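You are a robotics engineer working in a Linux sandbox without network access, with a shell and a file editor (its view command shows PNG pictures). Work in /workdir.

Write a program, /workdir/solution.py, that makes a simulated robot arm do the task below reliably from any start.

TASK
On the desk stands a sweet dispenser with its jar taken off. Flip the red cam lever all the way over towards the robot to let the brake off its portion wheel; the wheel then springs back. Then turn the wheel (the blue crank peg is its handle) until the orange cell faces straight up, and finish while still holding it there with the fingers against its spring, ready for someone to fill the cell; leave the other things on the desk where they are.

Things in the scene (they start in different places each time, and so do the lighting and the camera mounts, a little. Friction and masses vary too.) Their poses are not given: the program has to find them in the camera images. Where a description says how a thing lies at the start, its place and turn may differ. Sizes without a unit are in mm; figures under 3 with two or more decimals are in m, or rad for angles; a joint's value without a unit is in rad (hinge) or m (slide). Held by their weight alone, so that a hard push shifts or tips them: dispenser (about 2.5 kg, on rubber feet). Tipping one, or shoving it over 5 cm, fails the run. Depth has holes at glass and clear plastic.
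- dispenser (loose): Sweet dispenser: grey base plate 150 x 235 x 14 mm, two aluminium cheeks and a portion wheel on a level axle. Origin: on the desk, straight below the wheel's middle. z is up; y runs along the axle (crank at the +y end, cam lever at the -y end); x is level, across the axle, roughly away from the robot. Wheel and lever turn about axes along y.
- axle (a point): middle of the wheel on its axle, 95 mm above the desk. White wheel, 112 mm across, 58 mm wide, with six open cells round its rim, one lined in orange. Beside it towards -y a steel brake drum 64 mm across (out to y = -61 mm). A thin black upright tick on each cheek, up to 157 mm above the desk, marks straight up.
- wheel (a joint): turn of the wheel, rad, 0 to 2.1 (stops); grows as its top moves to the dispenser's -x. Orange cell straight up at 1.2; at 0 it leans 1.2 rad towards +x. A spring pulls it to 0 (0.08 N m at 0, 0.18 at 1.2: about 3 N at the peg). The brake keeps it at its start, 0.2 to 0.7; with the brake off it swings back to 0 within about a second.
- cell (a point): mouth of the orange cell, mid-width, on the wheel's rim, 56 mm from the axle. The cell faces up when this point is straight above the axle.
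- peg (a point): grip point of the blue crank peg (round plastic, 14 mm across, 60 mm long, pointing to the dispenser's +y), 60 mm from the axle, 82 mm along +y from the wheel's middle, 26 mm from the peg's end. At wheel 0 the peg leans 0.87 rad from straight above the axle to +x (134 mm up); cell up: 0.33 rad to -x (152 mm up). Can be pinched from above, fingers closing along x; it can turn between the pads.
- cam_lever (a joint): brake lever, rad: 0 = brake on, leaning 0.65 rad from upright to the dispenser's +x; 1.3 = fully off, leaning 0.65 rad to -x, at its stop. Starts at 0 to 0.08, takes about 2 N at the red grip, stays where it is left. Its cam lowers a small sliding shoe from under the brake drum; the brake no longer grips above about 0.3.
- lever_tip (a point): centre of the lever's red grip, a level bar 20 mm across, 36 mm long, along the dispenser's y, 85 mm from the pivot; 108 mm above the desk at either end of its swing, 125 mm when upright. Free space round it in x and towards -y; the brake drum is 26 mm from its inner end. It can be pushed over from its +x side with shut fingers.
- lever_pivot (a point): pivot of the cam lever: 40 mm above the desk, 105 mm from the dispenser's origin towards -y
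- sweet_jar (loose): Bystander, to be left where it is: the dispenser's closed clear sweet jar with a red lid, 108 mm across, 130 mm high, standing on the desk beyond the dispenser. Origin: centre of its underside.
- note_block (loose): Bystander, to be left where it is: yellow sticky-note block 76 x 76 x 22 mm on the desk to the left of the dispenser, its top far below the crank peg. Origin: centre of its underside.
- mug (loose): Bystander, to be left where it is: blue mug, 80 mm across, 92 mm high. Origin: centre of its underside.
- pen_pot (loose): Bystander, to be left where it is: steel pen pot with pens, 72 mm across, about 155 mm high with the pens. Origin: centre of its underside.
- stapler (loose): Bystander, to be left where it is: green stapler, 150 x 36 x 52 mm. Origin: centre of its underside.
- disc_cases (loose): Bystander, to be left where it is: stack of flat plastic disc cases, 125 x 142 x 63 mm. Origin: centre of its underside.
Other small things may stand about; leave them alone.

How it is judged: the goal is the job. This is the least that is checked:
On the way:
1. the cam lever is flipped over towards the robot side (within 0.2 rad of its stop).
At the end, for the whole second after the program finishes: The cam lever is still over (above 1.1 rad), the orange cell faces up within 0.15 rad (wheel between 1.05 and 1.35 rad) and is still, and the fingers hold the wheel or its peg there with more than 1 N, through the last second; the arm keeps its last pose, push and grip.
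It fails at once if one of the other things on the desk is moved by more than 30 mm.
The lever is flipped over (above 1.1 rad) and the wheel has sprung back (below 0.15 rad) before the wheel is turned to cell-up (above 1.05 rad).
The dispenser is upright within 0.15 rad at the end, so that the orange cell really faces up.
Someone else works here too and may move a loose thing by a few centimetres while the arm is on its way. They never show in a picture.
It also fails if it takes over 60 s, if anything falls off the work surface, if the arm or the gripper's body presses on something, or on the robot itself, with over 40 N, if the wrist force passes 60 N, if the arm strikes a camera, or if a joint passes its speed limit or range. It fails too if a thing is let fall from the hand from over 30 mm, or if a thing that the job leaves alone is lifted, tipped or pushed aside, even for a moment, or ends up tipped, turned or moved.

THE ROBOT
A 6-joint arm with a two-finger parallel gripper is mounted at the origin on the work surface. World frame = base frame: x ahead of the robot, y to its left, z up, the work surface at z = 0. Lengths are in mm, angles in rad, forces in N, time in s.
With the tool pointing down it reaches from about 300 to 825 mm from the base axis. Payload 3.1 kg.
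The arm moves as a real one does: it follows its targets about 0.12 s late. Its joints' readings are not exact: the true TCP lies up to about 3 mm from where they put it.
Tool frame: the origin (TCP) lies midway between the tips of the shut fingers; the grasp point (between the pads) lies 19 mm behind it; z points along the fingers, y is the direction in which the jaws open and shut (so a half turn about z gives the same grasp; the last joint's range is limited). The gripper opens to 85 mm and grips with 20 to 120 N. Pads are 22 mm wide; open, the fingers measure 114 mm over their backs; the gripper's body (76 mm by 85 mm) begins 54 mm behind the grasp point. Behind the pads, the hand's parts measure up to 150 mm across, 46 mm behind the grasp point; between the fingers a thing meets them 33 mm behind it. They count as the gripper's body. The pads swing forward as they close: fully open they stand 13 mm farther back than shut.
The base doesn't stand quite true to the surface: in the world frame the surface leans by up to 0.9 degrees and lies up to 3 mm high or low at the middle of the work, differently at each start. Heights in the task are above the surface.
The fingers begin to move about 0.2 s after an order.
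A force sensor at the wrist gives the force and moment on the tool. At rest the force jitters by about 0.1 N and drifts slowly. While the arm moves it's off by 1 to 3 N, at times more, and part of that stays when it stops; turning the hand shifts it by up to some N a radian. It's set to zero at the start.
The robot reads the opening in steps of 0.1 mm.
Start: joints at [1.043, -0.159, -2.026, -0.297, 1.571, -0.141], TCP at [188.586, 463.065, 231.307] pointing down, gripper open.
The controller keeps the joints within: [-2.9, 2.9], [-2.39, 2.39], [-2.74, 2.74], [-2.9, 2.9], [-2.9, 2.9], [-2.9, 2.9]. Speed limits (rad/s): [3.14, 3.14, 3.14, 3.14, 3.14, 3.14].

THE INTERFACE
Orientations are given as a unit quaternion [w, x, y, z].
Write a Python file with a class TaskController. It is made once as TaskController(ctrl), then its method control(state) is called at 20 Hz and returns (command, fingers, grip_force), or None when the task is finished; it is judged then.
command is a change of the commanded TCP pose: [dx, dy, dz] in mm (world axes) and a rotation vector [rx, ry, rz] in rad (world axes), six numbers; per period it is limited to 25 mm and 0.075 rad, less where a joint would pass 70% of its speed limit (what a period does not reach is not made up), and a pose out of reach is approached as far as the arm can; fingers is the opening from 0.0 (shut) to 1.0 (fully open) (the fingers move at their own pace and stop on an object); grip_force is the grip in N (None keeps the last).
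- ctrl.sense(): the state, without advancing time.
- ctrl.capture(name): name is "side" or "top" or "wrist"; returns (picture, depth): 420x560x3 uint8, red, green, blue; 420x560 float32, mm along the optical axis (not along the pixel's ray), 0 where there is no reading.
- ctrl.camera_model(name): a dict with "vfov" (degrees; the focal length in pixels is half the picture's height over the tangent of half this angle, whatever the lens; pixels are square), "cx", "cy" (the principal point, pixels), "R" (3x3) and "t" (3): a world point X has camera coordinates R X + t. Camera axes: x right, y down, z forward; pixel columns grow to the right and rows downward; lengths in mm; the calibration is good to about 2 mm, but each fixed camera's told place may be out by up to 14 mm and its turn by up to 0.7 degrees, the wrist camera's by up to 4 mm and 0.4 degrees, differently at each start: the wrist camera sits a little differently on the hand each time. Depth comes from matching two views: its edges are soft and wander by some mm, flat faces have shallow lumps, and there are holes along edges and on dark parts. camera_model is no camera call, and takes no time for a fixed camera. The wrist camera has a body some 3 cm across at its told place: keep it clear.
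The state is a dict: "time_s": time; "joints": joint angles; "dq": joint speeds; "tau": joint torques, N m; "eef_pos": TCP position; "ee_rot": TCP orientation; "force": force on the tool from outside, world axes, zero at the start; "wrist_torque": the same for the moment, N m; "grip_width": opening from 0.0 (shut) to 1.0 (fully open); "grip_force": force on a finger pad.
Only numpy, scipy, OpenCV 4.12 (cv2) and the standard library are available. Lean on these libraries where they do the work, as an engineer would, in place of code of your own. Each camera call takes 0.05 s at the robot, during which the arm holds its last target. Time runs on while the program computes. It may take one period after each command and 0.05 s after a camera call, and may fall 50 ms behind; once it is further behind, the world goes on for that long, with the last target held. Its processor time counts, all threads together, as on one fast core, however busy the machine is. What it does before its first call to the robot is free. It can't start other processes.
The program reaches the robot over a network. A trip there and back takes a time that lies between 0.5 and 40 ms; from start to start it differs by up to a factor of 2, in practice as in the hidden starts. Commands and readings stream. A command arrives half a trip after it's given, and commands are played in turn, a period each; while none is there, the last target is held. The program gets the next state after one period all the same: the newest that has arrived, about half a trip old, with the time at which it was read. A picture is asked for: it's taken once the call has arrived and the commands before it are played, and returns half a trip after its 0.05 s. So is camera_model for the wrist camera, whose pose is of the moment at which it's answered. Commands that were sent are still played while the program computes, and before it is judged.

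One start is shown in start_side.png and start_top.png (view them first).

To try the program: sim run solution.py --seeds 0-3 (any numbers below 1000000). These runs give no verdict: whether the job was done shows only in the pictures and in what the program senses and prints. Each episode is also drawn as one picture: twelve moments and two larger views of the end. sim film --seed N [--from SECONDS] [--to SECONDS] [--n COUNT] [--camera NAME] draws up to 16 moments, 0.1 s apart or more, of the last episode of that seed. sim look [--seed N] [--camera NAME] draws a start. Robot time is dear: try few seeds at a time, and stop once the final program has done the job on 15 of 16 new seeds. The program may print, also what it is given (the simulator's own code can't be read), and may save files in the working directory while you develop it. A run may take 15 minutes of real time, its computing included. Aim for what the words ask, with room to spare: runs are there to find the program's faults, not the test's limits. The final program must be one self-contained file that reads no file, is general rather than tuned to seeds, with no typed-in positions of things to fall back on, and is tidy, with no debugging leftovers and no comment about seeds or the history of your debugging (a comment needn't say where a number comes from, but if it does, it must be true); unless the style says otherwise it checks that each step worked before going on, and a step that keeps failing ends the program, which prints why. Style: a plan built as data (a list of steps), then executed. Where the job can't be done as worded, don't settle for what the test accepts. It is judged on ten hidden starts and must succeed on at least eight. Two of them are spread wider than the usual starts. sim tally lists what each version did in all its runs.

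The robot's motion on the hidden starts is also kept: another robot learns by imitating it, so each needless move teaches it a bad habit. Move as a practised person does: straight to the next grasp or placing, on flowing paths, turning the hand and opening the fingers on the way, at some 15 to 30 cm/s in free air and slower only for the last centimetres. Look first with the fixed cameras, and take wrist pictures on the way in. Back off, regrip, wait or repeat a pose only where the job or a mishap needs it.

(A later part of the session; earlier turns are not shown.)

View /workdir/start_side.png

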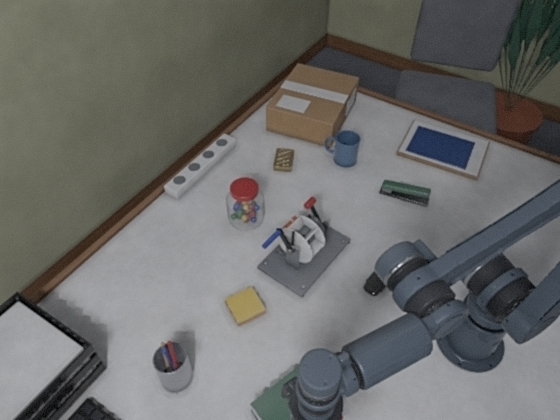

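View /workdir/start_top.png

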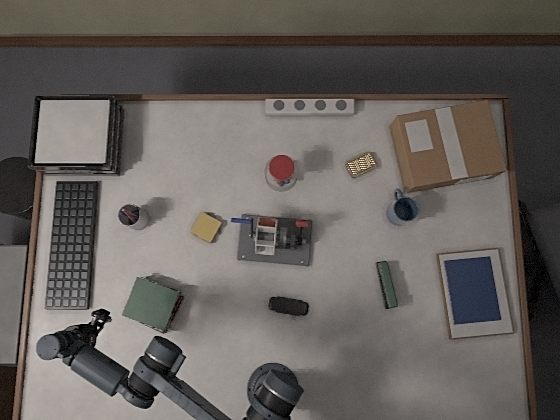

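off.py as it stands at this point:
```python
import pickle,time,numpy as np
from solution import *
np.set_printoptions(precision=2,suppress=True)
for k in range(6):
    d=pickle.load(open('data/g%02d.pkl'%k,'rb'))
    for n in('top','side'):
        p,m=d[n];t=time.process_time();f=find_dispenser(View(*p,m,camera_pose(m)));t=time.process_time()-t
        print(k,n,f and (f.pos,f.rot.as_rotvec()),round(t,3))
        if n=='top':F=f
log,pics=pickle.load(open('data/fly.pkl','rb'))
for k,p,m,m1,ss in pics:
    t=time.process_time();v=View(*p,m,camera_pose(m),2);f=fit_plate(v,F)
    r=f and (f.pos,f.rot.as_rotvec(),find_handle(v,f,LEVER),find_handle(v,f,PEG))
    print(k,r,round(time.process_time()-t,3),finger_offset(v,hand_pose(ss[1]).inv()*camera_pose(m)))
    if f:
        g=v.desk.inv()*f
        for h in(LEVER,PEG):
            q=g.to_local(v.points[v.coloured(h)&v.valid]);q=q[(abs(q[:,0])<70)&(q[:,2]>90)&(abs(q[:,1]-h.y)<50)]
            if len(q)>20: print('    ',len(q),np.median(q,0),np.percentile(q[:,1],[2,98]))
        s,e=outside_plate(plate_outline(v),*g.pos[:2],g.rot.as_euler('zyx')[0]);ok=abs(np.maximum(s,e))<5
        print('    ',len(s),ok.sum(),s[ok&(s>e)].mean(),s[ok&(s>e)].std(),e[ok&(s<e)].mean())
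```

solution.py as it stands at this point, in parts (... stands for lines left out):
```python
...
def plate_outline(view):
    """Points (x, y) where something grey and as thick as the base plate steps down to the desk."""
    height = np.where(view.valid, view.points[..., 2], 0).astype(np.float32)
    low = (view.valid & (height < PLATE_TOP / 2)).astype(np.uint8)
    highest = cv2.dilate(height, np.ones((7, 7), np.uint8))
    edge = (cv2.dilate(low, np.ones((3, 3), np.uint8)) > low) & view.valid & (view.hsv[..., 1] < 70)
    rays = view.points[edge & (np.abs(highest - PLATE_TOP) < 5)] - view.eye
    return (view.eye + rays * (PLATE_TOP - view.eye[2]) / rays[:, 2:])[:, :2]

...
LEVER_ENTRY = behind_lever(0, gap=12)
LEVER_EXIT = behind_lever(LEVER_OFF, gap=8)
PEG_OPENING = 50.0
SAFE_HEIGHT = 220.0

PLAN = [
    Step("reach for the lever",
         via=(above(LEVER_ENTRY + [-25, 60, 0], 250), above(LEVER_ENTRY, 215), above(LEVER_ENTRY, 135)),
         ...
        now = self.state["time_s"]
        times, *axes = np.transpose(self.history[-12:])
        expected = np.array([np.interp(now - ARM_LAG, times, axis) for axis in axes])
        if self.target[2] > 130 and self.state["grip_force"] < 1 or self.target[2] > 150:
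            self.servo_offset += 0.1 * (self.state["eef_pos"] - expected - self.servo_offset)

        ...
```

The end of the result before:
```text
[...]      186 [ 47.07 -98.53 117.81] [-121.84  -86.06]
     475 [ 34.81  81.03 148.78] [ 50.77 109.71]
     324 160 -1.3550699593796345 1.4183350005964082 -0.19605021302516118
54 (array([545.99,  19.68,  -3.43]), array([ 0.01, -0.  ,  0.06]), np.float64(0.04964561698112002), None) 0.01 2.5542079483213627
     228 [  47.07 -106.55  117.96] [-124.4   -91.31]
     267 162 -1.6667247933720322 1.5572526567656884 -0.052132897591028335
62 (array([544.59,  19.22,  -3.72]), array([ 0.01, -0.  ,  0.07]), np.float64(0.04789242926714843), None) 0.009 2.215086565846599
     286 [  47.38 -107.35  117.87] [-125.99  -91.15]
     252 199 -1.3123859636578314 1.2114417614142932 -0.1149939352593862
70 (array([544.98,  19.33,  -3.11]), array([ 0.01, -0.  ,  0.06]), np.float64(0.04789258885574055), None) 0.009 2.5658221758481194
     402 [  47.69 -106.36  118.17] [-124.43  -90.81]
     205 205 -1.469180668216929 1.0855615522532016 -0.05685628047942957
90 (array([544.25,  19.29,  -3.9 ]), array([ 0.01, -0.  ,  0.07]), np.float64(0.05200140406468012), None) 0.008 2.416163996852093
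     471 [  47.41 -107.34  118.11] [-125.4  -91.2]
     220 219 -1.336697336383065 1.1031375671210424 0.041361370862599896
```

```bash
cd /workdir; python3 - <<'E'
s=open('solution.py').read()
a=s.index("    low = (view.valid & (height");b=s.index("    rays = view.points[edge")
s=s[:a]+'''    low = view.valid & (height < PLATE_TOP / 2)
    beside_low, beside_high = (cv2.dilate(mask.astype(np.uint8), None) > 0 for mask in (low, view.valid & ~low))
    highest = cv2.dilate(height, np.ones((7, 7), np.uint8))
    edge = beside_low & beside_high & view.valid & (view.hsv[..., 1] < 70)
'''+s[b:]
s=s.replace('if self.target[2] > 130 and self.state["grip_force"] < 1 or self.target[2] > 150:','if self.target[2] > FREE_HEIGHT:')
s=s.replace('SAFE_HEIGHT = 220.0\n','SAFE_HEIGHT = 220.0\nFREE_HEIGHT = 145.0             # with the TCP above this, the fingers touch neither handle\n')
open('solution.py','w').write(s)
E
python3 off.py | tail -22
cat > tail.txt <<'E'

import pickle, os
_T=TaskController
class _C:
    def __init__(s,c): s.c=c; s.pics=[]
    def sense(s): return s.c.sense()
    def camera_model(s,n): return s.c.camera_model(n)
    def capture(s,n):
        p=s.c.capture(n); s.pics.append((n,p)); return p
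class TaskController(_T):
    def __init__(s,c):
        s.L=[]; s.nm=''; s.looks=[]; super().__init__(_C(c))
    def execute(s,step):
        s.nm=step.name; return (yield from super().execute(step))
    def look(s,steer):
        b=s.state; f=s.frame; super().look(steer); s.looks.append((b,s.state,f,s.mount))
        r=lambda a: None if a is None else round(float(a),3)
        print('%.2f'%b['time_s'],s.nm[:20],'tgt',s.target.round(),'frame',s.frame.pos.round(1),s.frame.rot.as_rotvec().round(3),'lev',r(s.lever),'wh',r(s.wheel))
    def control(s,st):
        c=super().control(st)
        s.L.append((st,s.nm,s.target,s.frame,s.servo_offset.copy(),s.slack.copy(),c))
        if c is None:
            os.makedirs('logs',exist_ok=True); k=len(os.listdir('logs'))
            ex={n:(s.ctrl.c.capture(n),s.ctrl.c.camera_model(n)) for n in('top','side')}
            fl=lambda p:(p.rot.as_matrix(),p.pos)
            pickle.dump(dict(L=[(a,b,c_,fl(d),e,f,g) for a,b,c_,d,e,f,g in s.L],pics=s.ctrl.pics,looks=[(a,b,fl(c_),fl(d)) for a,b,c_,d in s.looks],model=s.wrist_model,ex=ex),open('logs/%03d.pkl'%k,'wb'))
            print('log',k,'mount',s.mount.pos.round(1),'force',st['force'].round(1),'grip',round(st['grip_force'],1),round(st['grip_width']*85,1))
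        return c
E
cat > pl.py <<'E'
import pickle,sys,numpy as np,cv2
np.set_printoptions(precision=1,suppress=True,linewidth=200)
d=pickle.load(open('logs/%03d.pkl'%int(sys.argv[1]),'rb'))
t0=float(sys.argv[2]);t1=float(sys.argv[3])
for st,nm,tg,(R,p),off,sl,c in d['L']:
    if t0<=st['time_s']<=t1: print('%.2f'%st['time_s'],nm[:14].ljust(14),tg,(st['eef_pos']-p)@R,'F',st['force']@R,'w %.1f g %.0f'%(st['grip_width']*85,st['grip_force']),off,'v %.0f'%(np.linalg.norm(c[0][:3])*20 if c else 0))
o=[p[0][...,::-1] for n,p in d['pics'] if n=='wrist']
while len(o)%4:o.append(o[0]*0)
cv2.imwrite('a.png',np.vstack([np.hstack(o[i:i+4]) for i in range(0,len(o),4)]))
E
cat solution.py tail.txt > dev.py; sim run dev.py --seeds 5; python3 pl.py 0 0 30
```

View /workdir/a.png

```text
30 (array([547.74,  21.34,  -1.25]), array([ 0.01, -0.01,  0.05]), None, np.float64(0.19843721236528855)) 0.018 2.0214019893995303
     323 [ 35.15  78.12 147.72] [ 46.76 106.04]
     412 280 -0.7660539258080485 1.6655023300846215 0.010648377260998501
38 (array([547.74,  18.55,  -2.17]), array([ 0.01, -0.  ,  0.04]), None, np.float64(0.22336010922811456)) 0.008 2.611594509795259
     374 [ 34.85  78.94 148.77] [ 47.69 106.55]
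     499 243 0.037233643989392266 1.6615871842135745 -0.011789856267640812
46 (array([547.15,  16.74,  -2.92]), array([ 0.01, -0.  ,  0.04]), np.float64(0.027678492349282213), np.float64(0.22451517571745738)) 0.008 1.9768160769003322
     186 [ 48.28 -99.45 117.81] [-122.75  -86.96]
     475 [ 35.62  80.11 148.78] [ 49.85 108.79]
     685 333 -0.4243124520608683 1.497144065019972 -0.13677261915234556
54 (array([546.58,  17.81,  -3.44]), array([ 0.01, -0.  ,  0.05]), np.float64(0.040761256652911526), None) 0.008 2.5542079483213627
     228 [  48.04 -104.04  117.96] [-121.86  -88.71]
     601 366 -0.606931509836329 1.5248738490450442 -0.06982789534424297
62 (array([545.64,  17.96,  -3.73]), array([ 0.01, -0.  ,  0.06]), np.float64(0.04455243843639467), None) 0.008 2.215086565846599
     286 [  47.64 -105.53  117.87] [-124.19  -89.25]
     521 402 -0.5123306295250325 1.476021071169514 -0.03300948342470607
70 (array([545.75,  18.06,  -3.12]), array([ 0.01, -0.  ,  0.05]), np.float64(0.04125061858700885), None) 0.008 2.5658221758481194
     402 [  48.32 -104.38  118.17] [-122.57  -88.92]
     426 420 -0.7171822652992135 1.3157460323080803 -0.030565440841765747
90 (array([545.32,  18.03,  -3.9 ]), array([ 0.01, -0.  ,  0.06]), np.float64(0.045008188045403186), None) 0.008 2.416163996852093
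     471 [  48.08 -105.26  118.11] [-123.23  -89.2 ]
     466 461 -0.6796163160184399 1.2003622561097644 0.027501415299739602
seed 5: ran (23.83 s, 0.08 s of it while the program computed)
  peaks (forces smoothed over 0.04 s; joint_speed as a share of its limit): {'wrist_N': 17.18, 'joint_speed': 0.36}
  printed:
    2.46 reach for the lever tgt [ 28. -29. 217.] frame [547.3  16.9  -3. ] [ 0.008 -0.004  0.048] lev 0.007 wh 0.215
    2.81 reach for the lever tgt [ 77. -88. 186.] frame [544.8  16.6  -3.6] [ 0.008 -0.003  0.044] lev 0.046 wh 0.221
    3.11 reach for the lever tgt [  88. -105.  140.] frame [544.   18.5  -4. ] [ 0.008 -0.003  0.051] lev 0.041 wh None
    5.31 leave the lever tgt [ -13. -105.  147.] frame [543.9  19.2  -3.3] [ 0.007 -0.003  0.038] lev 1.274 wh None
    6.27 reach for the peg tgt [ 41.  66. 204.] frame [545.4  18.2  -2.9] [ 0.008 -0.004  0.046] lev None wh 0.007
    6.57 reach for the peg tgt [ 46.  82. 160.] frame [545.3  18.7  -2.9] [ 0.009 -0.004  0.043] lev None wh 0.008
    8.87 hold the wheel tgt [-19.  82. 133.] frame [545.3  18.7  -2.9] [ 0.009 -0.004  0.043] lev None wh 0.957
    9.07 hold the wheel tgt [-19.  82. 133.] frame [545.3  18.7  -2.9] [ 0.009 -0.004  0.043] lev None wh 0.964
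    9.28 hold the wheel tgt [-19.  82. 133.] frame [545.3  18.7  -2.9] [ 0.009 -0.004  0.043] lev None wh 0.962
    Failed to hold the wheel: the wheel stands at 0.96 rad, so the orange cell does not face up.
    12.12 reach for the peg tgt [ 41.  66. 204.] frame [540.5  17.4  -2.9] [ 0.008 -0.004  0.066] lev None wh 0.008
    12.43 reach for the peg tgt [ 46.  82. 159.] frame [540.7  18.3  -2.8] [ 0.009 -0.005  0.063] lev None wh 0.015
    14.73 hold the wheel tgt [-19.  82. 133.] frame [540.7  18.3  -2.8] [ 0.009 -0.005  0.063] lev None wh 0.972
    14.93 hold the wheel tgt [-19.  82. 133.] frame [540.7  18.3  -2.8] [ 0.009 -0.005  0.063] lev None wh 0.975
    15.13 hold the wheel tgt [-19.  82. 133.] frame [540.7  18.3  -2.8] [ 0.009 -0.005  0.063] lev None wh 0.973
    Failed to hold the wheel: the wheel stands at 0.97 rad, so the orange cell does not face up.
    17.99 reach for the peg tgt [ 41.  66. 204.] frame [534.8  15.8  -2.9] [ 0.008 -0.004  0.085] lev None wh 0.009
    18.29 reach for the peg tgt [ 46.  82. 159.] frame [535.5  16.2  -2.9] [ 0.009 -0.005  0.089] lev None wh 0.013
    20.59 hold the wheel tgt [-19.  82. 133.] frame [535.5  16.2  -2.9] [ 0.009 -0.005  0.089] lev None wh 0.969
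    20.79 hold the wheel tgt [-19.  82. 133.] frame [535.5  16.2  -2.9] [ 0.009 -0.005  0.089] lev None wh 0.969
    21.00 hold the wheel tgt [-19.  82. 133.] frame [535.5  16.2  -2.9] [ 0.009 -0.005  0.089] lev None wh 0.966
    Failed to hold the wheel: the wheel stands at 0.97 rad, so the orange cell does not face up.
    Giving up: 3 tries to hold the wheel have failed.
    log 0 mount [  75.9    3.2 -141.7] force [-0.1  0.2  0.8] grip 0.0 50.0
seed 5 drawn, picture: /workdir/pics/film_8_5.png
1 run
0.00 reach for the  [-394.9  411.1  226.1] [-396.   412.2  226.1] F [0. 0. 0.] w 85.0 g 0 [0. 0. 0.] v 30
0.11 reach for the  [-392.8  409.   226.2] [-396.   412.2  226.1] F [ 0.1 -0.  -0.1] w 85.0 g 0 [ 0. -0.  0.] v 60
0.16 reach for the  [-389.6  405.8  226.4] [-396.   412.1  226.4] F [-0.1  0.2 -0.4] w 85.0 g 0 [-0.1  0.1  0. ] v 92
0.21 reach for the  [-385.4  401.6  226.6] [-395.6  412.   227.5] F [ 0.1 -0.3  0. ] w 85.0 g 0 [-0.1  0.2  0.2] v 122
0.26 reach for the  [-380.1  396.3  226.9] [-394.8  411.6  229.4] F [-4.9  1.9  1. ] w 85.0 g 0 [-0.2  0.3  0.5] v 154
0.31 reach for the  [-373.7  390.   227.2] [-391.   408.7  230.3] F [-0.6  0.6  1.2] w 79.5 g 0 [-0.2  0.5  0.8] v 182
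0.36 reach for the  [-366.3  382.5  227.6] [-387.   404.7  230.2] F [-1.5  1.4  0.6] w 72.8 g 0 [-0.2  0.6  1.1] v 211
0.41 reach for the  [-357.8  374.1  228. ] [-381.7  399.5  230.3] F [-0.3  0.8  0.7] w 66.0 g 0 [-0.1  0.7  1.4] v 240
0.46 reach for the  [-348.3  364.5  228.4] [-375.4  393.3  230.4] F [-0.9  0.9  0.2] w 58.7 g 0 [-0.1  0.7  1.6] v 270
0.51 reach for the  [-338.4  354.6  228.9] [-367.9  386.2  230.6] F [-0.6  0.6 -0.3] w 51.3 g 0 [0.  0.8 1.9] v 279
0.56 reach for the  [-328.5  344.7  229.3] [-359.3  378.2  231.1] F [-0.8 -0.8 -0.3] w 43.7 g 0 [0.2 0.8 2.2] v 279
0.61 reach for the  [-318.6  334.8  229.7] [-349.7  369.5  231.9] F [-0.6 -0.   0.2] w 36.0 g 0 [0.4 0.9 2.5] v 279
0.66 reach for the  [-308.8  324.9  230.1] [-339.8  360.2  232.6] F [ 0.3 -0.1 -0.3] w 28.0 g 0 [0.6 1.1 2.8] v 279
0.71 reach for the  [-298.9  314.9  230.5] [-330.1  350.4  232.8] F [ 0.5 -0.4 -0. ] w 20.2 g 0 [0.8 1.2 3.1] v 280
0.76 reach for the  [-289.1  305.   230.9] [-320.4  340.5  232.9] F [-0.   0.5 -0.3] w 12.2 g 0 [1.  1.3 3.4] v 280
0.81 reach for the  [-279.2  295.   231.2] [-310.7  330.5  233. ] F [ 0.3  1.5 -0.8] w 4.6 g 0 [1.1 1.5 3.6] v 280
0.86 reach for the  [-269.4  285.1  231.5] [-300.9  320.5  233.2] F [ 0.7  0.7 -1. ] w 0.1 g 0 [1.3 1.6 3.8] v 280
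0.91 reach for the  [-259.6  275.1  231.9] [-291.2  310.5  233.3] F [ 0.   0.6 -0.6] w 0.0 g 0 [1.4 1.7 4. ] v 280
0.96 reach for the  [-249.7  265.1  232.1] [-281.4  300.5  233.4] F [-0.7  0.9  0.1] w 0.0 g 0 [1.6 1.8 4.2] v 280
1.01 reach for the  [-239.9  255.1  232.4] [-271.7  290.5  233.6] F [-1.9  1.   1.6] w 0.0 g 0 [1.7 1.9 4.4] v 280
1.06 reach for the  [-230.1  245.1  232.6] [-261.9  280.4  233.7] F [-1.9  0.9 -0.2] w 0.0 g 0 [1.8 2.1 4.5] v 280
1.11 reach for the  [-220.3  235.1  232.8] [-252.2  270.4  233.8] F [-1.2 -0.4  1.1] w 0.0 g 0 [1.9 2.2 4.7] v 280
1.16 reach for the  [-210.5  225.1  233. ] [-242.4  260.4  233.9] F [-0.5  0.2  1.6] w 0.0 g 0 [2.  2.3 4.8] v 280
1.21 reach for the  [-200.8  215.1  233.2] [-232.7  250.3  234. ] F [-1.1  0.9  0.8] w 0.0 g 0 [2.2 2.4 4.9] v 280
1.26 reach for the  [-191.   205.1  233.3] [-223.   240.2  233.9] F [-1.1  0.6  0.4] w 0.0 g 0 [2.2 2.4 5. ] v 280
1.31 reach for the  [-181.2  195.   233.4] [-213.8  229.8  233.8] F [-0.7  1.5 -0.5] w 0.0 g 0 [2.3 2.5 5. ] v 280
1.36 reach for the  [-171.5  185.   233.5] [-204.8  219.5  233.6] F [0.5 0.4 0.3] w 0.0 g 0 [2.2 2.5 5.1] v 281
1.41 reach for the  [-161.8  174.9  233.5] [-196.3  208.8  231.7] F [ 0.7 -1.3 -0.7] w 0.0 g 0 [2.1 2.5 4.9] v 282
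1.46 reach for the  [-152.   164.8  233.5] [-187.4  198.4  230.7] F [ 1.  -0.7 -0.4] w 0.0 g 0 [1.9 2.5 4.6] v 282
1.51 reach for the  [-142.3  154.8  233.4] [-178.   188.3  230.5] F [ 0.1 -0.9  0.5] w 0.0 g 0 [1.6 2.4 4.4] v 283
1.56 reach for the  [-132.6  144.7  233.3] [-168.5  178.3  230.4] F [ 0.8  0.1 -1.2] w 0.0 g 0 [1.4 2.4 4.1] v 283
1.61 reach for the  [-123.   134.5  233.1] [-158.6  168.5  230.6] F [ 0.3  1.2 -1. ] w 0.0 g 0 [1.2 2.4 3.9] v 283
1.66 reach for the  [-113.3  124.4  232.9] [-148.6  158.6  230.9] F [ 0.1  1.1 -0.2] w 0.0 g 0 [1.  2.4 3.7] v 283
1.71 reach for the  [-103.7  114.3  232.6] [-138.7  148.8  231.1] F [-0.1 -0.6 -0. ] w 0.0 g 0 [0.8 2.5 3.5] v 283
1.76 reach for the  [-94.  104.1 232.3] [-128.8  138.8  231.2] F [-0.9 -1.   1.1] w 0.0 g 0 [0.6 2.5 3.4] v 283
1.81 reach for the  [-84.4  93.9 231.9] [-118.9  128.9  231.2] F [-0.2 -0.8  0.2] w 0.0 g 0 [0.5 2.6 3.2] v 283
1.86 reach for the  [-74.8  83.8 231.4] [-109.1  118.9  231.1] F [0.1 0.1 0. ] w 0.0 g 0 [0.4 2.6 3.1] v 283
1.91 reach for the  [-65.3  73.5 230.8] [-99.3 108.9 231. ] F [ 0.5 -0.   0.1] w 0.0 g 0 [0.2 2.7 3. ] v 283
1.96 reach for the  [-55.7  63.3 230.1] [-89.5  98.9 230.8] F [-0.3 -0.2  1. ] w 0.0 g 0 [0.1 2.8 2.9] v 283
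2.01 reach for the  [-46.2  53.1 229.3] [-79.7  88.8 230.5] F [ 0.3 -0.1  0.8] w 0.0 g 0 [0.1 2.9 2.8] v 282
2.06 reach for the  [-36.7  42.8 228.4] [-70.   78.7 230.1] F [1.1 0.1 0.9] w 0.0 g 0 [-0.   3.   2.8] v 282
2.11 reach for the  [-27.3  32.5 227.4] [-60.3  68.6 229.5] F [0.9 0.1 0.1] w 0.0 g 0 [-0.1  3.1  2.7] v 282
2.16 reach for the  [-17.9  22.2 226.2] [-50.7  58.4 228.9] F [ 0.3 -0.   0.9] w 0.0 g 0 [-0.1  3.2  2.6] v 282
2.21 reach for the  [ -8.5  11.9 224.8] [-41.   48.2 228.1] F [-0.6  0.7  0.6] w 0.0 g 0 [-0.2  3.4  2.6] v 282
2.26 reach for the  [  0.8   1.6 223.2] [-31.5  38.  227.2] F [-0.6 -0.6 -0.1] w 0.0 g 0 [-0.2  3.5  2.5] v 282
2.31 reach for the  [ 10.   -8.8 221.4] [-21.9  27.7 226.1] F [-0.4 -1.4  0.3] w 0.0 g 0 [-0.2  3.6  2.5] v 282
2.36 reach for the  [ 19.2 -19.1 219.2] [-12.5  17.5 224.9] F [-1.2 -0.2  0.4] w 0.0 g 0 [-0.2  3.7  2.5] v 282
2.41 reach for the  [ 28.3 -29.5 216.7] [ -3.    7.2 223.4] F [-1.1 -1.7 -0.2] w 0.0 g 0 [-0.2  3.9  2.4] v 282
2.46 reach for the  [ 37.2 -39.8 213.8] [  9.1   0.  224.6] F [-1.  -1.   0.9] w 0.0 g 0 [-0.2  4.   2.4] v 293
2.56 reach for the  [ 46.  -50.2 210.3] [ 21.7 -22.3 220.4] F [ 0.3 -1.1 -1. ] w 0.0 g 0 [-0.5  4.2  2.4] v 294
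2.61 reach for the  [ 54.6 -60.4 206. ] [ 27.2 -33.3 219.3] F [-0.3 -0.2  1.3] w 0.0 g 0 [-0.5  3.7  2.3] v 278
2.66 reach for the  [ 62.8 -70.4 200.8] [ 35.  -40.6 216.9] F [0.1 0.8 1. ] w 0.0 g 0 [-0.3  3.2  2.3] v 274
2.71 reach for the  [ 70.5 -80.1 194.2] [ 43.3 -47.9 212.9] F [0.5 0.5 0.6] w 0.0 g 0 [-0.2  3.1  2.3] v 280
2.76 reach for the  [ 76.8 -88.4 186.5] [ 51.9 -55.  208.2] F [ 0.5 -0.4 -0.2] w 0.0 g 0 [-0.1  3.3  2.2] v 262
2.81 reach for the  [ 81.4 -94.7 178.1] [ 63.  -62.3 203.5] F [1.1 0.8 0.8] w 0.0 g 0 [-0.1  3.6  2.1] v 232
2.91 reach for the  [ 84.6 -99.4 168.9] [ 73.7 -81.8 190.4] F [ 0.2 -0.8 -1.7] w 0.0 g 0 [-0.5  3.8  2.1] v 223
2.96 reach for the  [  86.7 -102.7  158.2] [ 76.9 -91.1 186.3] F [ 1.  -1.7  1.2] w 0.0 g 0 [-0.7  3.5  2. ] v 225
3.01 reach for the  [  87.6 -104.3  148.3] [ 81.2 -95.5 180.8] F [ 1.1 -0.9  1.7] w 0.0 g 0 [-0.7  3.1  1.9] v 200
3.06 reach for the  [  87.9 -104.9  139.7] [ 84.2 -98.8 172. ] F [-0.  -0.8  0.2] w 0.0 g 0 [-0.7  3.1  1.9] v 173
3.11 reach for the  [  87.9 -105.   135. ] [  87.  -104.4  163.7] F [ 0.7 -0.7 -0.5] w 0.0 g 0 [-0.7  3.1  1.9] v 99
3.21 swing in behin [  87.9 -105.   128. ] [  89.1 -108.8  149.3] F [ 0.1 -0.8 -0.5] w 0.0 g 0 [-0.7  3.1  1.9] v 143
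3.26 swing in behin [  87.9 -105.   121. ] [  89.6 -110.4  145.3] F [-0.7 -0.5  0.8] w 0.0 g 0 [-0.7  3.1  1.9] v 142
3.31 swing in behin [  87.7 -105.   114. ] [  91.2 -109.7  141.7] F [ 0.1 -0.5  2.6] w 0.0 g 0 [-0.7  3.1  1.9] v 141
3.36 swing in behin [  87.  -105.   107.1] [  91.4 -108.7  135.3] F [0.6 0.4 0.8] w 0.0 g 0 [-0.7  3.1  1.9] v 139
3.41 swing in behin [  85.6 -105.   102.2] [  91.  -107.5  127.7] F [-1.1 -0.1 -0.1] w 0.0 g 0 [-0.7  3.1  1.9] v 104
3.46 swing in behin [  83.1 -105.    99.2] [  90.8 -106.2  120.6] F [-1.2 -0.4 -0.2] w 0.0 g 0 [-0.7  3.1  1.9] v 77
3.51 swing in behin [  78.9 -105.    97.8] [  90.  -104.7  114. ] F [ 0.   0.1 -0.4] w 0.0 g 0 [-0.7  3.1  1.9] v 89
3.56 swing in behin [  75.9 -105.    97.7] [  88.5 -103.2  108.6] F [ 0.8 -0.4 -0.5] w 0.0 g 0 [-0.7  3.1  1.9] v 59
3.61 flip the lever [  71.5 -105.   100.6] [  86.5 -101.6  105.1] F [-0.5  0.8  0. ] w 0.0 g 0 [-0.7  3.1  1.9] v 106
3.66 flip the lever [  65.7 -105.   104.1] [  83.6 -101.3  101.5] F [ 1.   0.5 -0.3] w 0.0 g 0 [-0.7  3.1  1.9] v 136
3.71 flip the lever [  59.  -105.   107.5] [  78.5 -101.2   98.2] F [ 0.8  0.4 -2.4] w 0.0 g 0 [-0.7  3.1  1.9] v 150
3.76 flip the lever [  52.1 -105.   110.3] [  73.8 -101.6   99.5] F [ 0.4 -0.5 -1.5] w 0.0 g 0 [-0.7  3.1  1.9] v 150
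3.81 flip the lever [  44.9 -105.   112.4] [  69.3 -101.9  103.6] F [ 2.   0.4 -1.3] w -0.0 g 1 [-0.7  3.1  1.9] v 150
3.86 flip the lever [  37.5 -105.   113.9] [  63.8 -102.   107.6] F [ 3.4  0.6 -0.4] w -0.0 g 1 [-0.7  3.1  1.9] v 150
3.91 flip the lever [  30.1 -105.   114.7] [  57.7 -102.1  111.4] F [3.6 1.7 0.8] w -0.0 g 2 [-0.7  3.1  1.9] v 150
3.96 flip the lever [  22.6 -105.   114.8] [  51.3 -102.1  114.6] F [4.6 1.6 3.7] w -0.0 g 2 [-0.7  3.1  1.9] v 150
4.01 flip the lever [  15.1 -105.   114.3] [  44.8 -102.1  117.4] F [5.7 2.3 5.7] w -0.0 g 3 [-0.7  3.1  1.9] v 150
4.06 flip the lever [   7.7 -105.   113.2] [  38.2 -102.1  119.6] F [5.3 2.7 9.7] w -0.0 g 4 [-0.7  3.1  1.9] v 150
4.11 flip the lever [   0.4 -105.   111.4] [  31.5 -102.2  121.2] F [3.9 2.1 9. ] w -0.0 g 3 [-0.7  3.1  1.9] v 150
4.16 flip the lever [  -6.7 -105.   108.9] [  23.6 -102.7  120.5] F [ 2.9 -0.1  5.7] w -0.0 g 2 [-0.7  3.1  1.9] v 150
4.21 flip the lever [ -12.1 -105.   106.5] [  15.  -102.7  117.6] F [ 2.8 -0.4  3.1] w -0.0 g 1 [-0.7  3.1  1.9] v 119
4.26 flip the lever [ -16.1 -105.   104.5] [   7.  -102.6  114.8] F [2.4 0.9 2.2] w -0.0 g 1 [-0.7  3.1  1.9] v 89
4.31 flip the lever [ -18.7 -105.   103.1] [   0.2 -102.6  112.4] F [0.9 0.  2.5] w -0.0 g 1 [-0.7  3.1  1.9] v 59
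4.36 flip the lever [ -19.9 -105.   102.5] [  -5.5 -102.6  110.1] F [2.1 0.  2. ] w -0.0 g 1 [-0.7  3.1  1.9] v 29
4.41 press the leve [ -21.3 -105.   101.9] [  -9.9 -102.6  108. ] F [1.5 0.2 1.7] w -0.0 g 1 [-0.7  3.1  1.9] v 30
4.46 press the leve [ -22.7 -105.   101.4] [ -12.9 -102.7  106.4] F [1.4 1.  1.5] w -0.0 g 1 [-0.7  3.1  1.9] v 30
4.51 press the leve [ -24.1 -105.   100.8] [ -15.  -102.8  105.5] F [1. 1. 1.] w -0.0 g 1 [-0.7  3.1  1.9] v 30
4.56 press the leve [ -25.5 -105.   100.2] [ -16.7 -102.9  104.9] F [1.6 1.4 0.6] w -0.0 g 1 [-0.7  3.1  1.9] v 30
4.61 press the leve [ -26.9 -105.    99.7] [ -18.3 -103.1  104.3] F [ 2.3  1.9 -0.3] w -0.0 g 1 [-0.7  3.1  1.9] v 30
4.66 press the leve [ -28.3 -105.    99.1] [ -19.9 -103.4  103.6] F [ 2.5  1.8 -0.6] w -0.0 g 1 [-0.7  3.1  1.9] v 30
< truncated lines 142-342 >
15.34 hold the wheel [-19.4  82.  132.8] [-13.7  80.2 137.8] F [ 4.4  0.  16.1] w 13.2 g 24 [4.  4.5 6.6] v 0
15.39 hold the wheel [-19.4  82.  132.8] [-13.7  80.2 137.8] F [ 4.4 -0.  16.1] w 13.2 g 24 [4.  4.5 6.6] v 0
15.44 hold the wheel [-19.4  82.  132.8] [-17.9  80.1 133.1] F [ 4.7 -0.7  7. ] w 19.0 g 1 [4.  4.5 6.6] v 0
15.49 hold the wheel [-19.4  82.  132.8] [-20.2  80.2 130.5] F [-0.4 -0.2 -3.4] w 26.4 g 1 [4.  4.5 6.6] v 0
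15.54 hold the wheel [-19.4  82.  132.8] [-19.7  80.3 131.3] F [2.2 0.7 0. ] w 33.8 g 1 [4.  4.5 6.6] v 0
15.59 hold the wheel [-19.4  82.  132.8] [-20.3  80.4 130.4] F [ 1.5  0.4 -2.1] w 41.2 g 1 [4.  4.5 6.6] v 0
15.64 hold the wheel [-19.4  82.  132.8] [-20.   80.2 130.8] F [ 2.1 -0.5 -0.4] w 48.5 g 1 [4.  4.5 6.6] v 0
15.69 hold the wheel [-19.4  82.  134.3] [-20.3  80.2 130.5] F [ 2.4 -0.3 -0.6] w 50.0 g 1 [4.  4.5 6.6] v 30
15.74 hold the wheel [-19.4  82.  137.3] [-20.4  80.3 130.5] F [ 2.3 -0.4 -0.2] w 50.0 g 1 [4.  4.5 6.6] v 60
15.79 hold the wheel [-19.4  82.  141.8] [-20.7  80.2 130.5] F [ 3.3 -0.2  1.1] w 50.0 g 1 [4.  4.5 6.6] v 90
15.84 hold the wheel [-19.4  82.  147.8] [-21.8  80.2 130.9] F [ 3.5 -0.9  0.1] w 50.0 g 1 [3.8 4.3 6.3] v 126
15.89 hold the wheel [-19.4  82.  155.3] [-23.8  80.1 131.5] F [ 2.2 -1.  -2.8] w 50.0 g 1 [3.4 4.1 5.9] v 159
15.94 hold the wheel [-19.4  82.  164.3] [-25.   80.2 134.2] F [ 1.5 -0.2 -3.9] w 50.0 g 1 [2.9 3.9 5.4] v 191
15.99 hold the wheel [-19.4  82.  173.3] [-24.4  80.2 140.5] F [ 1.6 -0.7 -2.7] w 50.0 g 1 [2.5 3.8 5. ] v 188
16.04 hold the wheel [-19.4  82.  182.3] [-23.6  80.3 148.6] F [ 1.8 -0.  -2.2] w 50.0 g 1 [2.2 3.6 4.7] v 186
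16.09 hold the wheel [-19.4  82.  191.3] [-22.8  80.4 157.5] F [ 1.8 -0.5 -0.6] w 50.0 g 1 [2.  3.5 4.5] v 185
16.14 hold the wheel [-19.4  82.  199.8] [-22.1  80.5 167. ] F [ 0.1 -0.3  0.3] w 50.0 g 0 [1.8 3.3 4.3] v 175
16.19 hold the wheel [-19.4  82.  206.7] [-21.6  80.6 176.4] F [ 0.  -0.4 -0.9] w 50.0 g 0 [1.6 3.2 4.1] v 142
16.24 hold the wheel [-19.4  82.  212.1] [-21.1  80.6 185.6] F [ 0.2 -0.7 -0.4] w 50.0 g 0 [1.5 3.1 3.9] v 112
16.29 hold the wheel [-19.4  82.  216.1] [-20.7  80.7 194.2] F [ 0.9 -0.4  0.1] w 50.0 g 0 [1.4 3.  3.7] v 82
16.34 hold the wheel [-19.4  82.  218.5] [-20.3  80.8 201.7] F [-0.2 -0.2  1.1] w 50.0 g 0 [1.4 2.9 3.5] v 52
16.39 hold the wheel [-19.4  82.  219.3] [-20.1  80.8 207.7] F [ 0.4 -0.3  0.5] w 50.0 g 0 [1.4 2.8 3.3] v 19
16.44 hold the wheel [-19.4  82.  220. ] [-20.   80.8 212.1] F [ 0.2 -0.3  0. ] w 50.0 g 0 [1.3 2.7 3.1] v 19
16.49 reach for the  [-19.3  80.5 219.9] [-19.6  80.9 215.4] F [0.2 0.  0.6] w 50.0 g 0 [1.3 2.6 3. ] v 28
16.54 reach for the  [-19.1  77.5 219.6] [-19.3  80.9 217.6] F [ 0.2 -0.2  0. ] w 50.0 g 0 [1.3 2.5 2.9] v 58
16.59 reach for the  [-18.7  73.1 219.3] [-19.   80.9 219. ] F [ 0.2  0.  -0.3] w 50.0 g 0 [1.4 2.4 2.9] v 88
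16.64 reach for the  [-18.2  67.1 218.8] [-18.8  80.4 219.8] F [-0.3  1.8  0.5] w 50.0 g 0 [1.4 2.4 2.9] v 119
16.69 reach for the  [-17.6  59.6 218.2] [-18.4  77.9 220.1] F [-0.   0.2  0.2] w 50.0 g 0 [1.5 2.3 2.9] v 149
16.74 reach for the  [-16.8  50.7 217.5] [-18.   73.9 220.1] F [0.1 0.5 0.2] w 50.0 g 0 [1.6 2.3 3. ] v 179
16.79 reach for the  [-15.8  40.3 216.8] [-17.4  68.3 220.2] F [-1.1  0.5  0.7] w 50.0 g 0 [1.7 2.2 3.1] v 208
16.84 reach for the  [-14.6  28.4 215.9] [-16.8  61.1 220.2] F [-0.2  0.4 -0.2] w 50.0 g 0 [1.8 2.1 3.2] v 238
16.89 reach for the  [-13.   15.  214.9] [-16.1  52.4 220.3] F [ 0.3  0.4 -0. ] w 50.0 g 0 [1.9 1.9 3.4] v 267
16.94 reach for the  [-11.3   1.7 214. ] [-15.2  42.3 220.6] F [-0.1  0.9  0.1] w 50.0 g 0 [2.  1.7 3.8] v 266
16.99 reach for the  [ -9.5 -10.  213.3] [-13.8  30.8 220.8] F [1.5 0.9 2.7] w 50.0 g 0 [2.1 1.6 4.2] v 234
17.04 reach for the  [ -7.7 -20.2 212.7] [-13.1  18.4 218.9] F [0.5 0.2 1.2] w 50.0 g 0 [2.1 1.4 4.4] v 205
17.09 reach for the  [ -5.8 -28.8 212.3] [-12.1   6.  217. ] F [ 0.8 -0.2  0.5] w 50.0 g 0 [2.1 1.4 4.6] v 177
17.14 reach for the  [ -3.8 -35.9 212. ] [-10.5  -5.7 216. ] F [ 0.4 -1.8  0.7] w 50.0 g 0 [2.1 1.4 4.8] v 148
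17.19 reach for the  [ -1.7 -41.4 211.9] [ -8.7 -16.6 215.2] F [ 0.8 -0.9 -0.7] w 50.0 g 0 [2.  1.3 5. ] v 117
17.24 reach for the  [  0.6 -45.1 212. ] [ -7.  -26.6 214.6] F [ 0.8 -0.8  0.3] w 50.0 g 0 [2.  1.2 5.1] v 86
17.29 reach for the  [  3.  -46.7 212.2] [ -5.  -35.9 214.2] F [ 0.3 -0.8  1.3] w 50.0 g 0 [2.  1.  5.3] v 54
17.34 reach for the  [  5.5 -46.1 212.7] [ -3.1 -44.4 213.8] F [-1.6 -8.1  1. ] w 50.0 g 0 [2.  0.5 5.4] v 56
17.39 reach for the  [  8.4 -43.1 213.4] [ -0.4 -46.2 213.4] F [-0.5  0.1  0.7] w 50.0 g 0 [2.  0.3 5.5] v 87
17.44 reach for the  [ 11.1 -38.1 214.1] [  2.3 -47.4 213.1] F [-0.1 -0.6  0.4] w 50.0 g 0 [2.  0.3 5.6] v 115
17.49 reach for the  [ 13.8 -31.4 214.9] [  5.  -47.3 213.2] F [-0.3 -1.1  0.3] w 50.0 g 0 [2.  0.2 5.7] v 145
17.54 reach for the  [ 16.5 -23.2 215.7] [  8.2 -44.7 213.7] F [-0.3 -1.4  0.2] w 50.0 g 0 [2.1 0.2 5.7] v 174
17.59 reach for the  [ 19.4 -13.4 216.6] [ 11.5 -39.4 214.5] F [-0.3 -1.4  0.3] w 50.0 g 0 [2.3 0.3 5.8] v 203
17.64 reach for the  [ 22.5  -2.1 217.4] [ 14.9 -32.5 215.6] F [-0.8 -1.1  0. ] w 50.0 g 0 [2.4 0.4 5.9] v 231
17.69 reach for the  [ 26.   10.6 217.9] [ 17.9 -23.9 216.5] F [-0.4 -0.9 -0.9] w 50.0 g 0 [2.6 0.7 5.9] v 259
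17.74 reach for the  [ 29.7  24.1 217.8] [ 20.8 -14.  217.1] F [ 0.7 -0.6 -1.7] w 50.0 g 0 [2.8 1.  6. ] v 273
17.79 reach for the  [ 33.4  37.5 216.6] [ 23.8  -2.9 217.7] F [-0.2  0.2 -1.1] w 50.0 g 0 [3.  1.3 6.1] v 271
17.84 reach for the  [ 36.6  49.1 213.9] [ 27.2   9.3 218.1] F [-0.5 -1.3 -0.9] w 50.0 g 0 [3.2 1.6 6.1] v 240
17.89 reach for the  [ 39.3  58.6 209.7] [ 30.7  22.1 218. ] F [ 0.6 -1.5 -0.9] w 50.0 g 0 [3.4 1.8 6.1] v 211
17.94 reach for the  [ 41.4  66.2 204.1] [ 33.3  35.1 216.4] F [ 0.5 -1.3 -0. ] w 50.0 g 0 [3.4 2.1 6. ] v 189
17.99 reach for the  [ 43.1  72.3 196.9] [ 42.6  49.3 213.2] F [ 1.  -0.9 -0.3] w 50.0 g 0 [3.3 2.6 5.8] v 174
18.09 reach for the  [ 44.4  76.9 187.8] [ 46.1  71.1 205. ] F [ 0.6  6.7 -1.3] w 50.0 g 0 [3.1 3.2 5.7] v 195
18.14 reach for the  [ 45.3  80.  177. ] [ 48.6  72.  203.5] F [-0.2 -0.7  0. ] w 50.0 g 0 [3.1 3.6 5.7] v 222
18.19 reach for the  [ 45.7  81.4 167.6] [ 51.4  73.8 201.6] F [ 0.4 -0.5  3.6] w 50.0 g 0 [3.4 3.8 5.9] v 196
18.24 reach for the  [ 45.8  81.9 159.5] [ 51.9  76.6 193.9] F [-0.5  0.1  1.3] w 50.0 g 0 [3.8 3.8 6.1] v 167
18.29 reach for the  [ 45.9  82.  155. ] [ 50.6  79.3 183.2] F [-0.9 -0.1 -1.2] w 50.0 g 0 [3.9 4.  6.3] v 93
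18.39 lower the fing [ 45.9  82.  148.5] [ 48.1  84.7 165.9] F [-0.5  0.1 -1.3] w 50.0 g 0 [4.  4.3 6.6] v 136
18.44 lower the fing [ 45.9  82.  142. ] [ 48.4  83.8 162.5] F [ 0.5 -0.9  0.4] w 50.0 g 0 [4.  4.3 6.6] v 130
18.49 lower the fing [ 45.9  82.  135.5] [ 48.7  83.5 158.3] F [ 0.9 -1.4  1.1] w 50.0 g 0 [4.  4.3 6.6] v 130
18.54 lower the fing [ 45.9  82.  129. ] [ 48.1  83.8 151.9] F [ 0.9 -0.7 -1. ] w 50.0 g 0 [4.  4.3 6.6] v 130
18.59 lower the fing [ 45.9  82.  123.2] [ 47.7  84.  145.2] F [ 0.7  0.1 -0.5] w 50.0 g 0 [4.  4.3 6.6] v 115
18.64 lower the fing [ 45.9  82.  119.1] [ 47.7  83.7 138.9] F [-0.3 -0.2 -0.3] w 50.0 g 0 [4.  4.3 6.6] v 82
18.69 lower the fing [ 45.9  82.  116.5] [ 47.5  83.8 132.5] F [ 0.7  0.3 -0.2] w 50.0 g 0 [4.  4.3 6.6] v 53
18.74 lower the fing [ 45.9  82.  115.3] [ 47.3  83.7 126.7] F [ 0.3 -0.7 -0.4] w 50.0 g 0 [4.  4.3 6.6] v 23
18.79 lower the fing [ 45.9  82.  114.7] [ 46.9  83.5 122. ] F [ 0.9  0.  -0.4] w 50.0 g 0 [4.  4.3 6.6] v 13
18.84 pinch the peg  [ 45.9  82.  114.7] [ 46.4  83.3 118.6] F [ 0.   0.  -0.6] w 50.0 g 0 [4.  4.3 6.6] v 0
18.89 pinch the peg  [ 45.9  82.  114.7] [ 46.1  83.2 116.5] F [-0.2 -0.  -0.3] w 50.0 g 0 [4.  4.3 6.6] v 0
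18.94 pinch the peg  [ 45.9  82.  114.7] [ 45.8  83.1 115.4] F [ 0.2  0.  -0.3] w 50.0 g 0 [4.  4.3 6.6] v 0
18.99 pinch the peg  [ 45.9  82.  114.7] [ 45.7  83.  114.9] F [ 0.  -0.3 -0.2] w 50.0 g 0 [4.  4.3 6.6] v 0
19.04 pinch the peg  [ 45.9  82.  114.7] [ 45.5  83.  114.6] F [-0. -0. -0.] w 50.0 g 0 [4.  4.3 6.6] v 0
19.09 pinch the peg  [ 45.9  82.  114.7] [ 45.4  82.8 114.4] F [ 0.1 -0.3 -0.2] w 44.2 g 0 [4.  4.3 6.6] v 0
19.14 pinch the peg  [ 45.9  82.  114.7] [ 45.2  82.9 114.2] F [ 0.  -0.1 -0. ] w 36.8 g 0 [4.  4.3 6.6] v 0
19.19 pinch the peg  [ 45.9  82.  114.7] [ 45.   82.6 114. ] F [-0.1  0.  -0.1] w 29.4 g 0 [4.  4.3 6.6] v 0
19.24 pinch the peg  [ 45.9  82.  114.7] [ 45.   82.1 113.9] F [ 0.2 -0.2  0. ] w 21.8 g 0 [4.  4.3 6.6] v 0
19.29 pinch the peg  [ 45.9  82.  114.7] [ 44.9  81.8 113.8] F [ 0.1 -0.3 -0.2] w 14.4 g 0 [4.  4.3 6.6] v 0
19.34 pinch the peg  [ 45.9  82.  114.7] [ 45.1  81.8 113.9] F [ 2.4  0.9 -0.2] w 13.2 g 22 [4.  4.3 6.6] v 0
19.39 pinch the peg  [ 45.9  82.  114.7] [ 45.1  81.8 113.9] F [ 2.1  1.4 -0.5] w 13.2 g 21 [4.  4.3 6.6] v 0
19.44 turn the orang [ 44.8  82.  115.8] [ 45.1  81.8 113.9] F [ 2.5  1.7 -0.2] w 13.2 g 22 [4.  4.3 6.6] v 30
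19.49 turn the orang [ 42.7  82.  117.9] [ 45.1  81.8 113.9] F [ 2.5  2.1 -0.2] w 13.2 g 22 [4.  4.3 6.6] v 60
19.54 turn the orang [ 39.5  82.  121. ] [ 45.   81.8 113.9] F [5.  2.8 1.5] w 13.2 g 22 [4.  4.3 6.6] v 90
19.59 turn the orang [ 36.   82.  123.9] [ 44.6  81.8 114.2] F [9.3 4.1 2.4] w 13.2 g 22 [4.  4.3 6.6] v 90
19.64 turn the orang [ 32.3  82.  126.4] [ 43.   81.7 115.8] F [ 8.5  4.  -0.8] w 13.2 g 22 [4.  4.3 6.6] v 90
19.69 turn the orang [ 28.4  82.  128.7] [ 39.9  81.5 117.4] F [ 7.   2.9 -2.5] w 13.2 g 22 [4.  4.3 6.6] v 90
19.74 turn the orang [ 24.4  82.  130.7] [ 36.4  81.3 119.5] F [ 6.7  1.7 -2.2] w 13.2 g 22 [4.  4.3 6.6] v 90
19.79 turn the orang [ 20.2  82.  132.4] [ 33.   81.2 122.1] F [ 7.4  2.1 -1.2] w 13.2 g 22 [4.  4.3 6.6] v 90
19.84 turn the orang [ 15.9  82.  133.7] [ 29.5  81.1 124.9] F [ 7.6  1.9 -0.7] w 13.2 g 22 [4.  4.3 6.6] v 90
19.89 turn the orang [ 11.5  82.  134.8] [ 25.9  81.1 127.5] F [8.  1.9 0.2] w 13.2 g 22 [4.  4.3 6.6] v 90
19.94 turn the orang [  7.1  82.  135.5] [ 22.2  81.  129.9] F [9.  1.1 0.8] w 13.2 g 22 [4.  4.3 6.6] v 90
19.99 turn the orang [  2.6  82.  135.8] [ 18.3  81.  132. ] F [9.  0.8 3. ] w 13.2 g 23 [4.  4.3 6.6] v 90
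20.04 turn the orang [ -1.9  82.  135.9] [ 14.5  80.9 133.8] F [9.2 0.9 4.9] w 13.2 g 23 [4.  4.3 6.6] v 90
20.09 turn the orang [ -6.4  82.  135.5] [ 10.7  80.8 135.6] F [9.2 0.4 7.2] w 13.2 g 23 [4.  4.3 6.6] v 90
20.14 turn the orang [-10.8  82.  134.9] [  6.8  80.8 137.1] F [10.1  0.9  8.8] w 13.2 g 23 [4.  4.3 6.6] v 90
20.19 turn the orang [-15.2  82.  133.9] [  3.3  80.7 138.3] F [ 9.6  0.3 10.2] w 13.2 g 23 [4.  4.3 6.6] v 89
20.24 turn the orang [-17.6  82.  133.3] [ -0.1  80.6 139.3] F [9.3 1.5 9.9] w 13.2 g 23 [4.  4.3 6.6] v 51
20.29 turn the orang [-18.7  82.  133. ] [ -4.3  80.5 139.3] F [ 7.4  0.6 12.8] w 13.2 g 23 [4.  4.3 6.6] v 22
20.34 turn the orang [-19.4  82.  132.8] [ -7.9  80.5 139. ] F [ 7.4  0.4 14. ] w 13.2 g 23 [4.  4.3 6.6] v 15
20.39 turn the orang [-19.4  82.  132.8] [-10.5  80.5 138.6] F [ 5.9  0.5 16.2] w 13.2 g 24 [4.  4.3 6.6] v 1
20.44 hold the wheel [-19.4  82.  132.8] [-12.1  80.4 138.3] F [ 4.6  0.4 16.4] w 13.2 g 24 [4.  4.3 6.6] v 0
20.49 hold the wheel [-19.4  82.  132.8] [-13.   80.4 138.1] F [ 4.5  0.9 16.9] w 13.2 g 24 [4.  4.3 6.6] v 0
20.54 hold the wheel [-19.4  82.  132.8] [-13.4  80.4 138.1] F [ 5.   0.7 16.5] w 13.2 g 24 [4.  4.3 6.6] v 0
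20.59 hold the wheel [-19.4  82.  132.8] [-13.7  80.4 137.9] F [ 4.1  0.1 16.2] w 13.2 g 24 [4.  4.3 6.6] v 0
20.69 hold the wheel [-19.4  82.  132.8] [-13.7  80.4 137.9] F [ 3.9  0.1 16.3] w 13.2 g 24 [4.  4.3 6.6] v 0
20.74 hold the wheel [-19.4  82.  132.8] [-13.8  80.4 137.9] F [ 3.9  0.3 16.5] w 13.2 g 24 [4.  4.3 6.6] v 0
20.79 hold the wheel [-19.4  82.  132.8] [-13.7  80.4 137.9] F [ 3.9  0.3 16.5] w 13.2 g 24 [4.  4.3 6.6] v 0
20.90 hold the wheel [-19.4  82.  132.8] [-13.8  80.4 137.9] F [ 3.9  0.3 16.4] w 13.2 g 24 [4.  4.3 6.6] v 0
20.95 hold the wheel [-19.4  82.  132.8] [-13.8  80.4 137.9] F [ 4.   0.3 16.5] w 13.2 g 24 [4.  4.3 6.6] v 0
21.00 hold the wheel [-19.4  82.  132.8] [-13.8  80.4 137.9] F [ 3.9  0.3 16.5] w 13.2 g 24 [4.  4.3 6.6] v 0
21.10 hold the wheel [-19.4  82.  132.8] [-13.8  80.4 137.9] F [ 3.9  0.3 16.6] w 13.2 g 24 [4.  4.3 6.6] v 0
21.15 hold the wheel [-19.4  82.  132.8] [-13.8  80.4 137.9] F [ 3.9  0.2 16.6] w 13.2 g 24 [4.  4.3 6.6] v 0
21.20 hold the wheel [-19.4  82.  132.8] [-13.8  80.4 137.9] F [ 4.   0.2 16.5] w 13.2 g 24 [4.  4.3 6.6] v 0
21.25 hold the wheel [-19.4  82.  132.8] [-13.8  80.4 137.9] F [ 4.   0.3 16.5] w 13.2 g 24 [4.  4.3 6.6] v 0
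21.30 hold the wheel [-19.4  82.  132.8] [-17.9  80.2 133.2] F [ 5.7 -0.4  7.7] w 19.0 g 1 [4.  4.3 6.6] v 0
21.35 hold the wheel [-19.4  82.  132.8] [-20.3  80.4 130.6] F [ 0.4  0.2 -2.7] w 26.4 g 1 [4.  4.3 6.6] v 0
21.40 hold the wheel [-19.4  82.  132.8] [-19.7  80.5 131.3] F [3.  0.7 0.7] w 33.8 g 1 [4.  4.3 6.6] v 0
21.45 hold the wheel [-19.4  82.  132.8] [-20.3  80.5 130.5] F [ 1.8  0.3 -2. ] w 41.2 g 1 [4.  4.3 6.6] v 0
21.50 hold the wheel [-19.4  82.  132.8] [-20.2  80.4 130.8] F [ 2.2 -0.2 -0.4] w 48.5 g 1 [4.  4.3 6.6] v 0
21.55 hold the wheel [-19.4  82.  134.3] [-20.4  80.4 130.5] F [ 2.4 -0.3 -0.4] w 50.0 g 1 [4.  4.3 6.6] v 30
21.60 hold the wheel [-19.4  82.  137.3] [-20.5  80.4 130.5] F [ 2.3 -0.4  0.1] w 50.0 g 1 [4.  4.3 6.6] v 60
21.65 hold the wheel [-19.4  82.  141.8] [-20.8  80.4 130.5] F [ 3.3 -0.2  1.3] w 50.0 g 1 [4.  4.3 6.6] v 90
21.70 hold the wheel [-19.4  82.  147.8] [-21.9  80.4 130.9] F [ 3.2 -0.8  0.3] w 50.0 g 1 [3.8 4.2 6.3] v 126
21.75 hold the wheel [-19.4  82.  155.3] [-23.8  80.3 131.5] F [ 2.6 -1.3 -2.4] w 50.0 g 1 [3.4 4.  5.9] v 159
21.80 hold the wheel [-19.4  82.  164.3] [-25.   80.5 134.2] F [ 2.5  0.1 -3.1] w 50.0 g 1 [2.9 3.8 5.4] v 190
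21.85 hold the wheel [-19.4  82.  173.3] [-24.5  80.5 140.5] F [ 3.  -0.4 -2.3] w 50.0 g 1 [2.5 3.7 5. ] v 188
21.90 hold the wheel [-19.4  82.  182.3] [-23.7  80.5 148.5] F [ 2.1  0.4 -1.6] w 50.0 g 1 [2.2 3.5 4.7] v 186
21.95 hold the wheel [-19.4  82.  191.3] [-22.9  80.5 157.4] F [ 2.1 -1.1 -1.7] w 50.0 g 1 [2.  3.4 4.5] v 185
22.00 hold the wheel [-19.4  82.  199.8] [-22.2  80.6 166.9] F [-0.4 -0.9  0.5] w 50.0 g 0 [1.8 3.3 4.2] v 175
22.05 hold the wheel [-19.4  82.  206.7] [-21.7  80.7 176.3] F [-0.  -0.2  0.6] w 50.0 g 0 [1.6 3.2 4. ] v 142
22.10 hold the wheel [-19.4  82.  212.1] [-21.2  80.8 185.5] F [ 1.  -0.2 -0.1] w 50.0 g 0 [1.5 3.  3.9] v 112
22.15 hold the wheel [-19.4  82.  216.1] [-20.8  80.9 194.2] F [0.6 0.2 0.9] w 50.0 g 0 [1.4 2.9 3.7] v 82
22.20 hold the wheel [-19.4  82.  218.5] [-20.4  80.9 201.6] F [ 0.9 -0.2  0.9] w 50.0 g 0 [1.4 2.9 3.5] v 53
22.25 hold the wheel [-19.4  82.  219.3] [-20.2  81.  207.6] F [ 0.3 -0.   1.4] w 50.0 g 0 [1.3 2.8 3.3] v 19
22.30 hold the wheel [-19.4  82.  220. ] [-20.1  81.  212. ] F [0.2 0.3 0.3] w 50.0 g 0 [1.3 2.7 3.1] v 19
22.35 hold the wheel [-19.4  82.  220. ] [-19.7  81.  215.3] F [-0.   0.2  0.8] w 50.0 g 0 [1.3 2.7 3.1] v 0
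```

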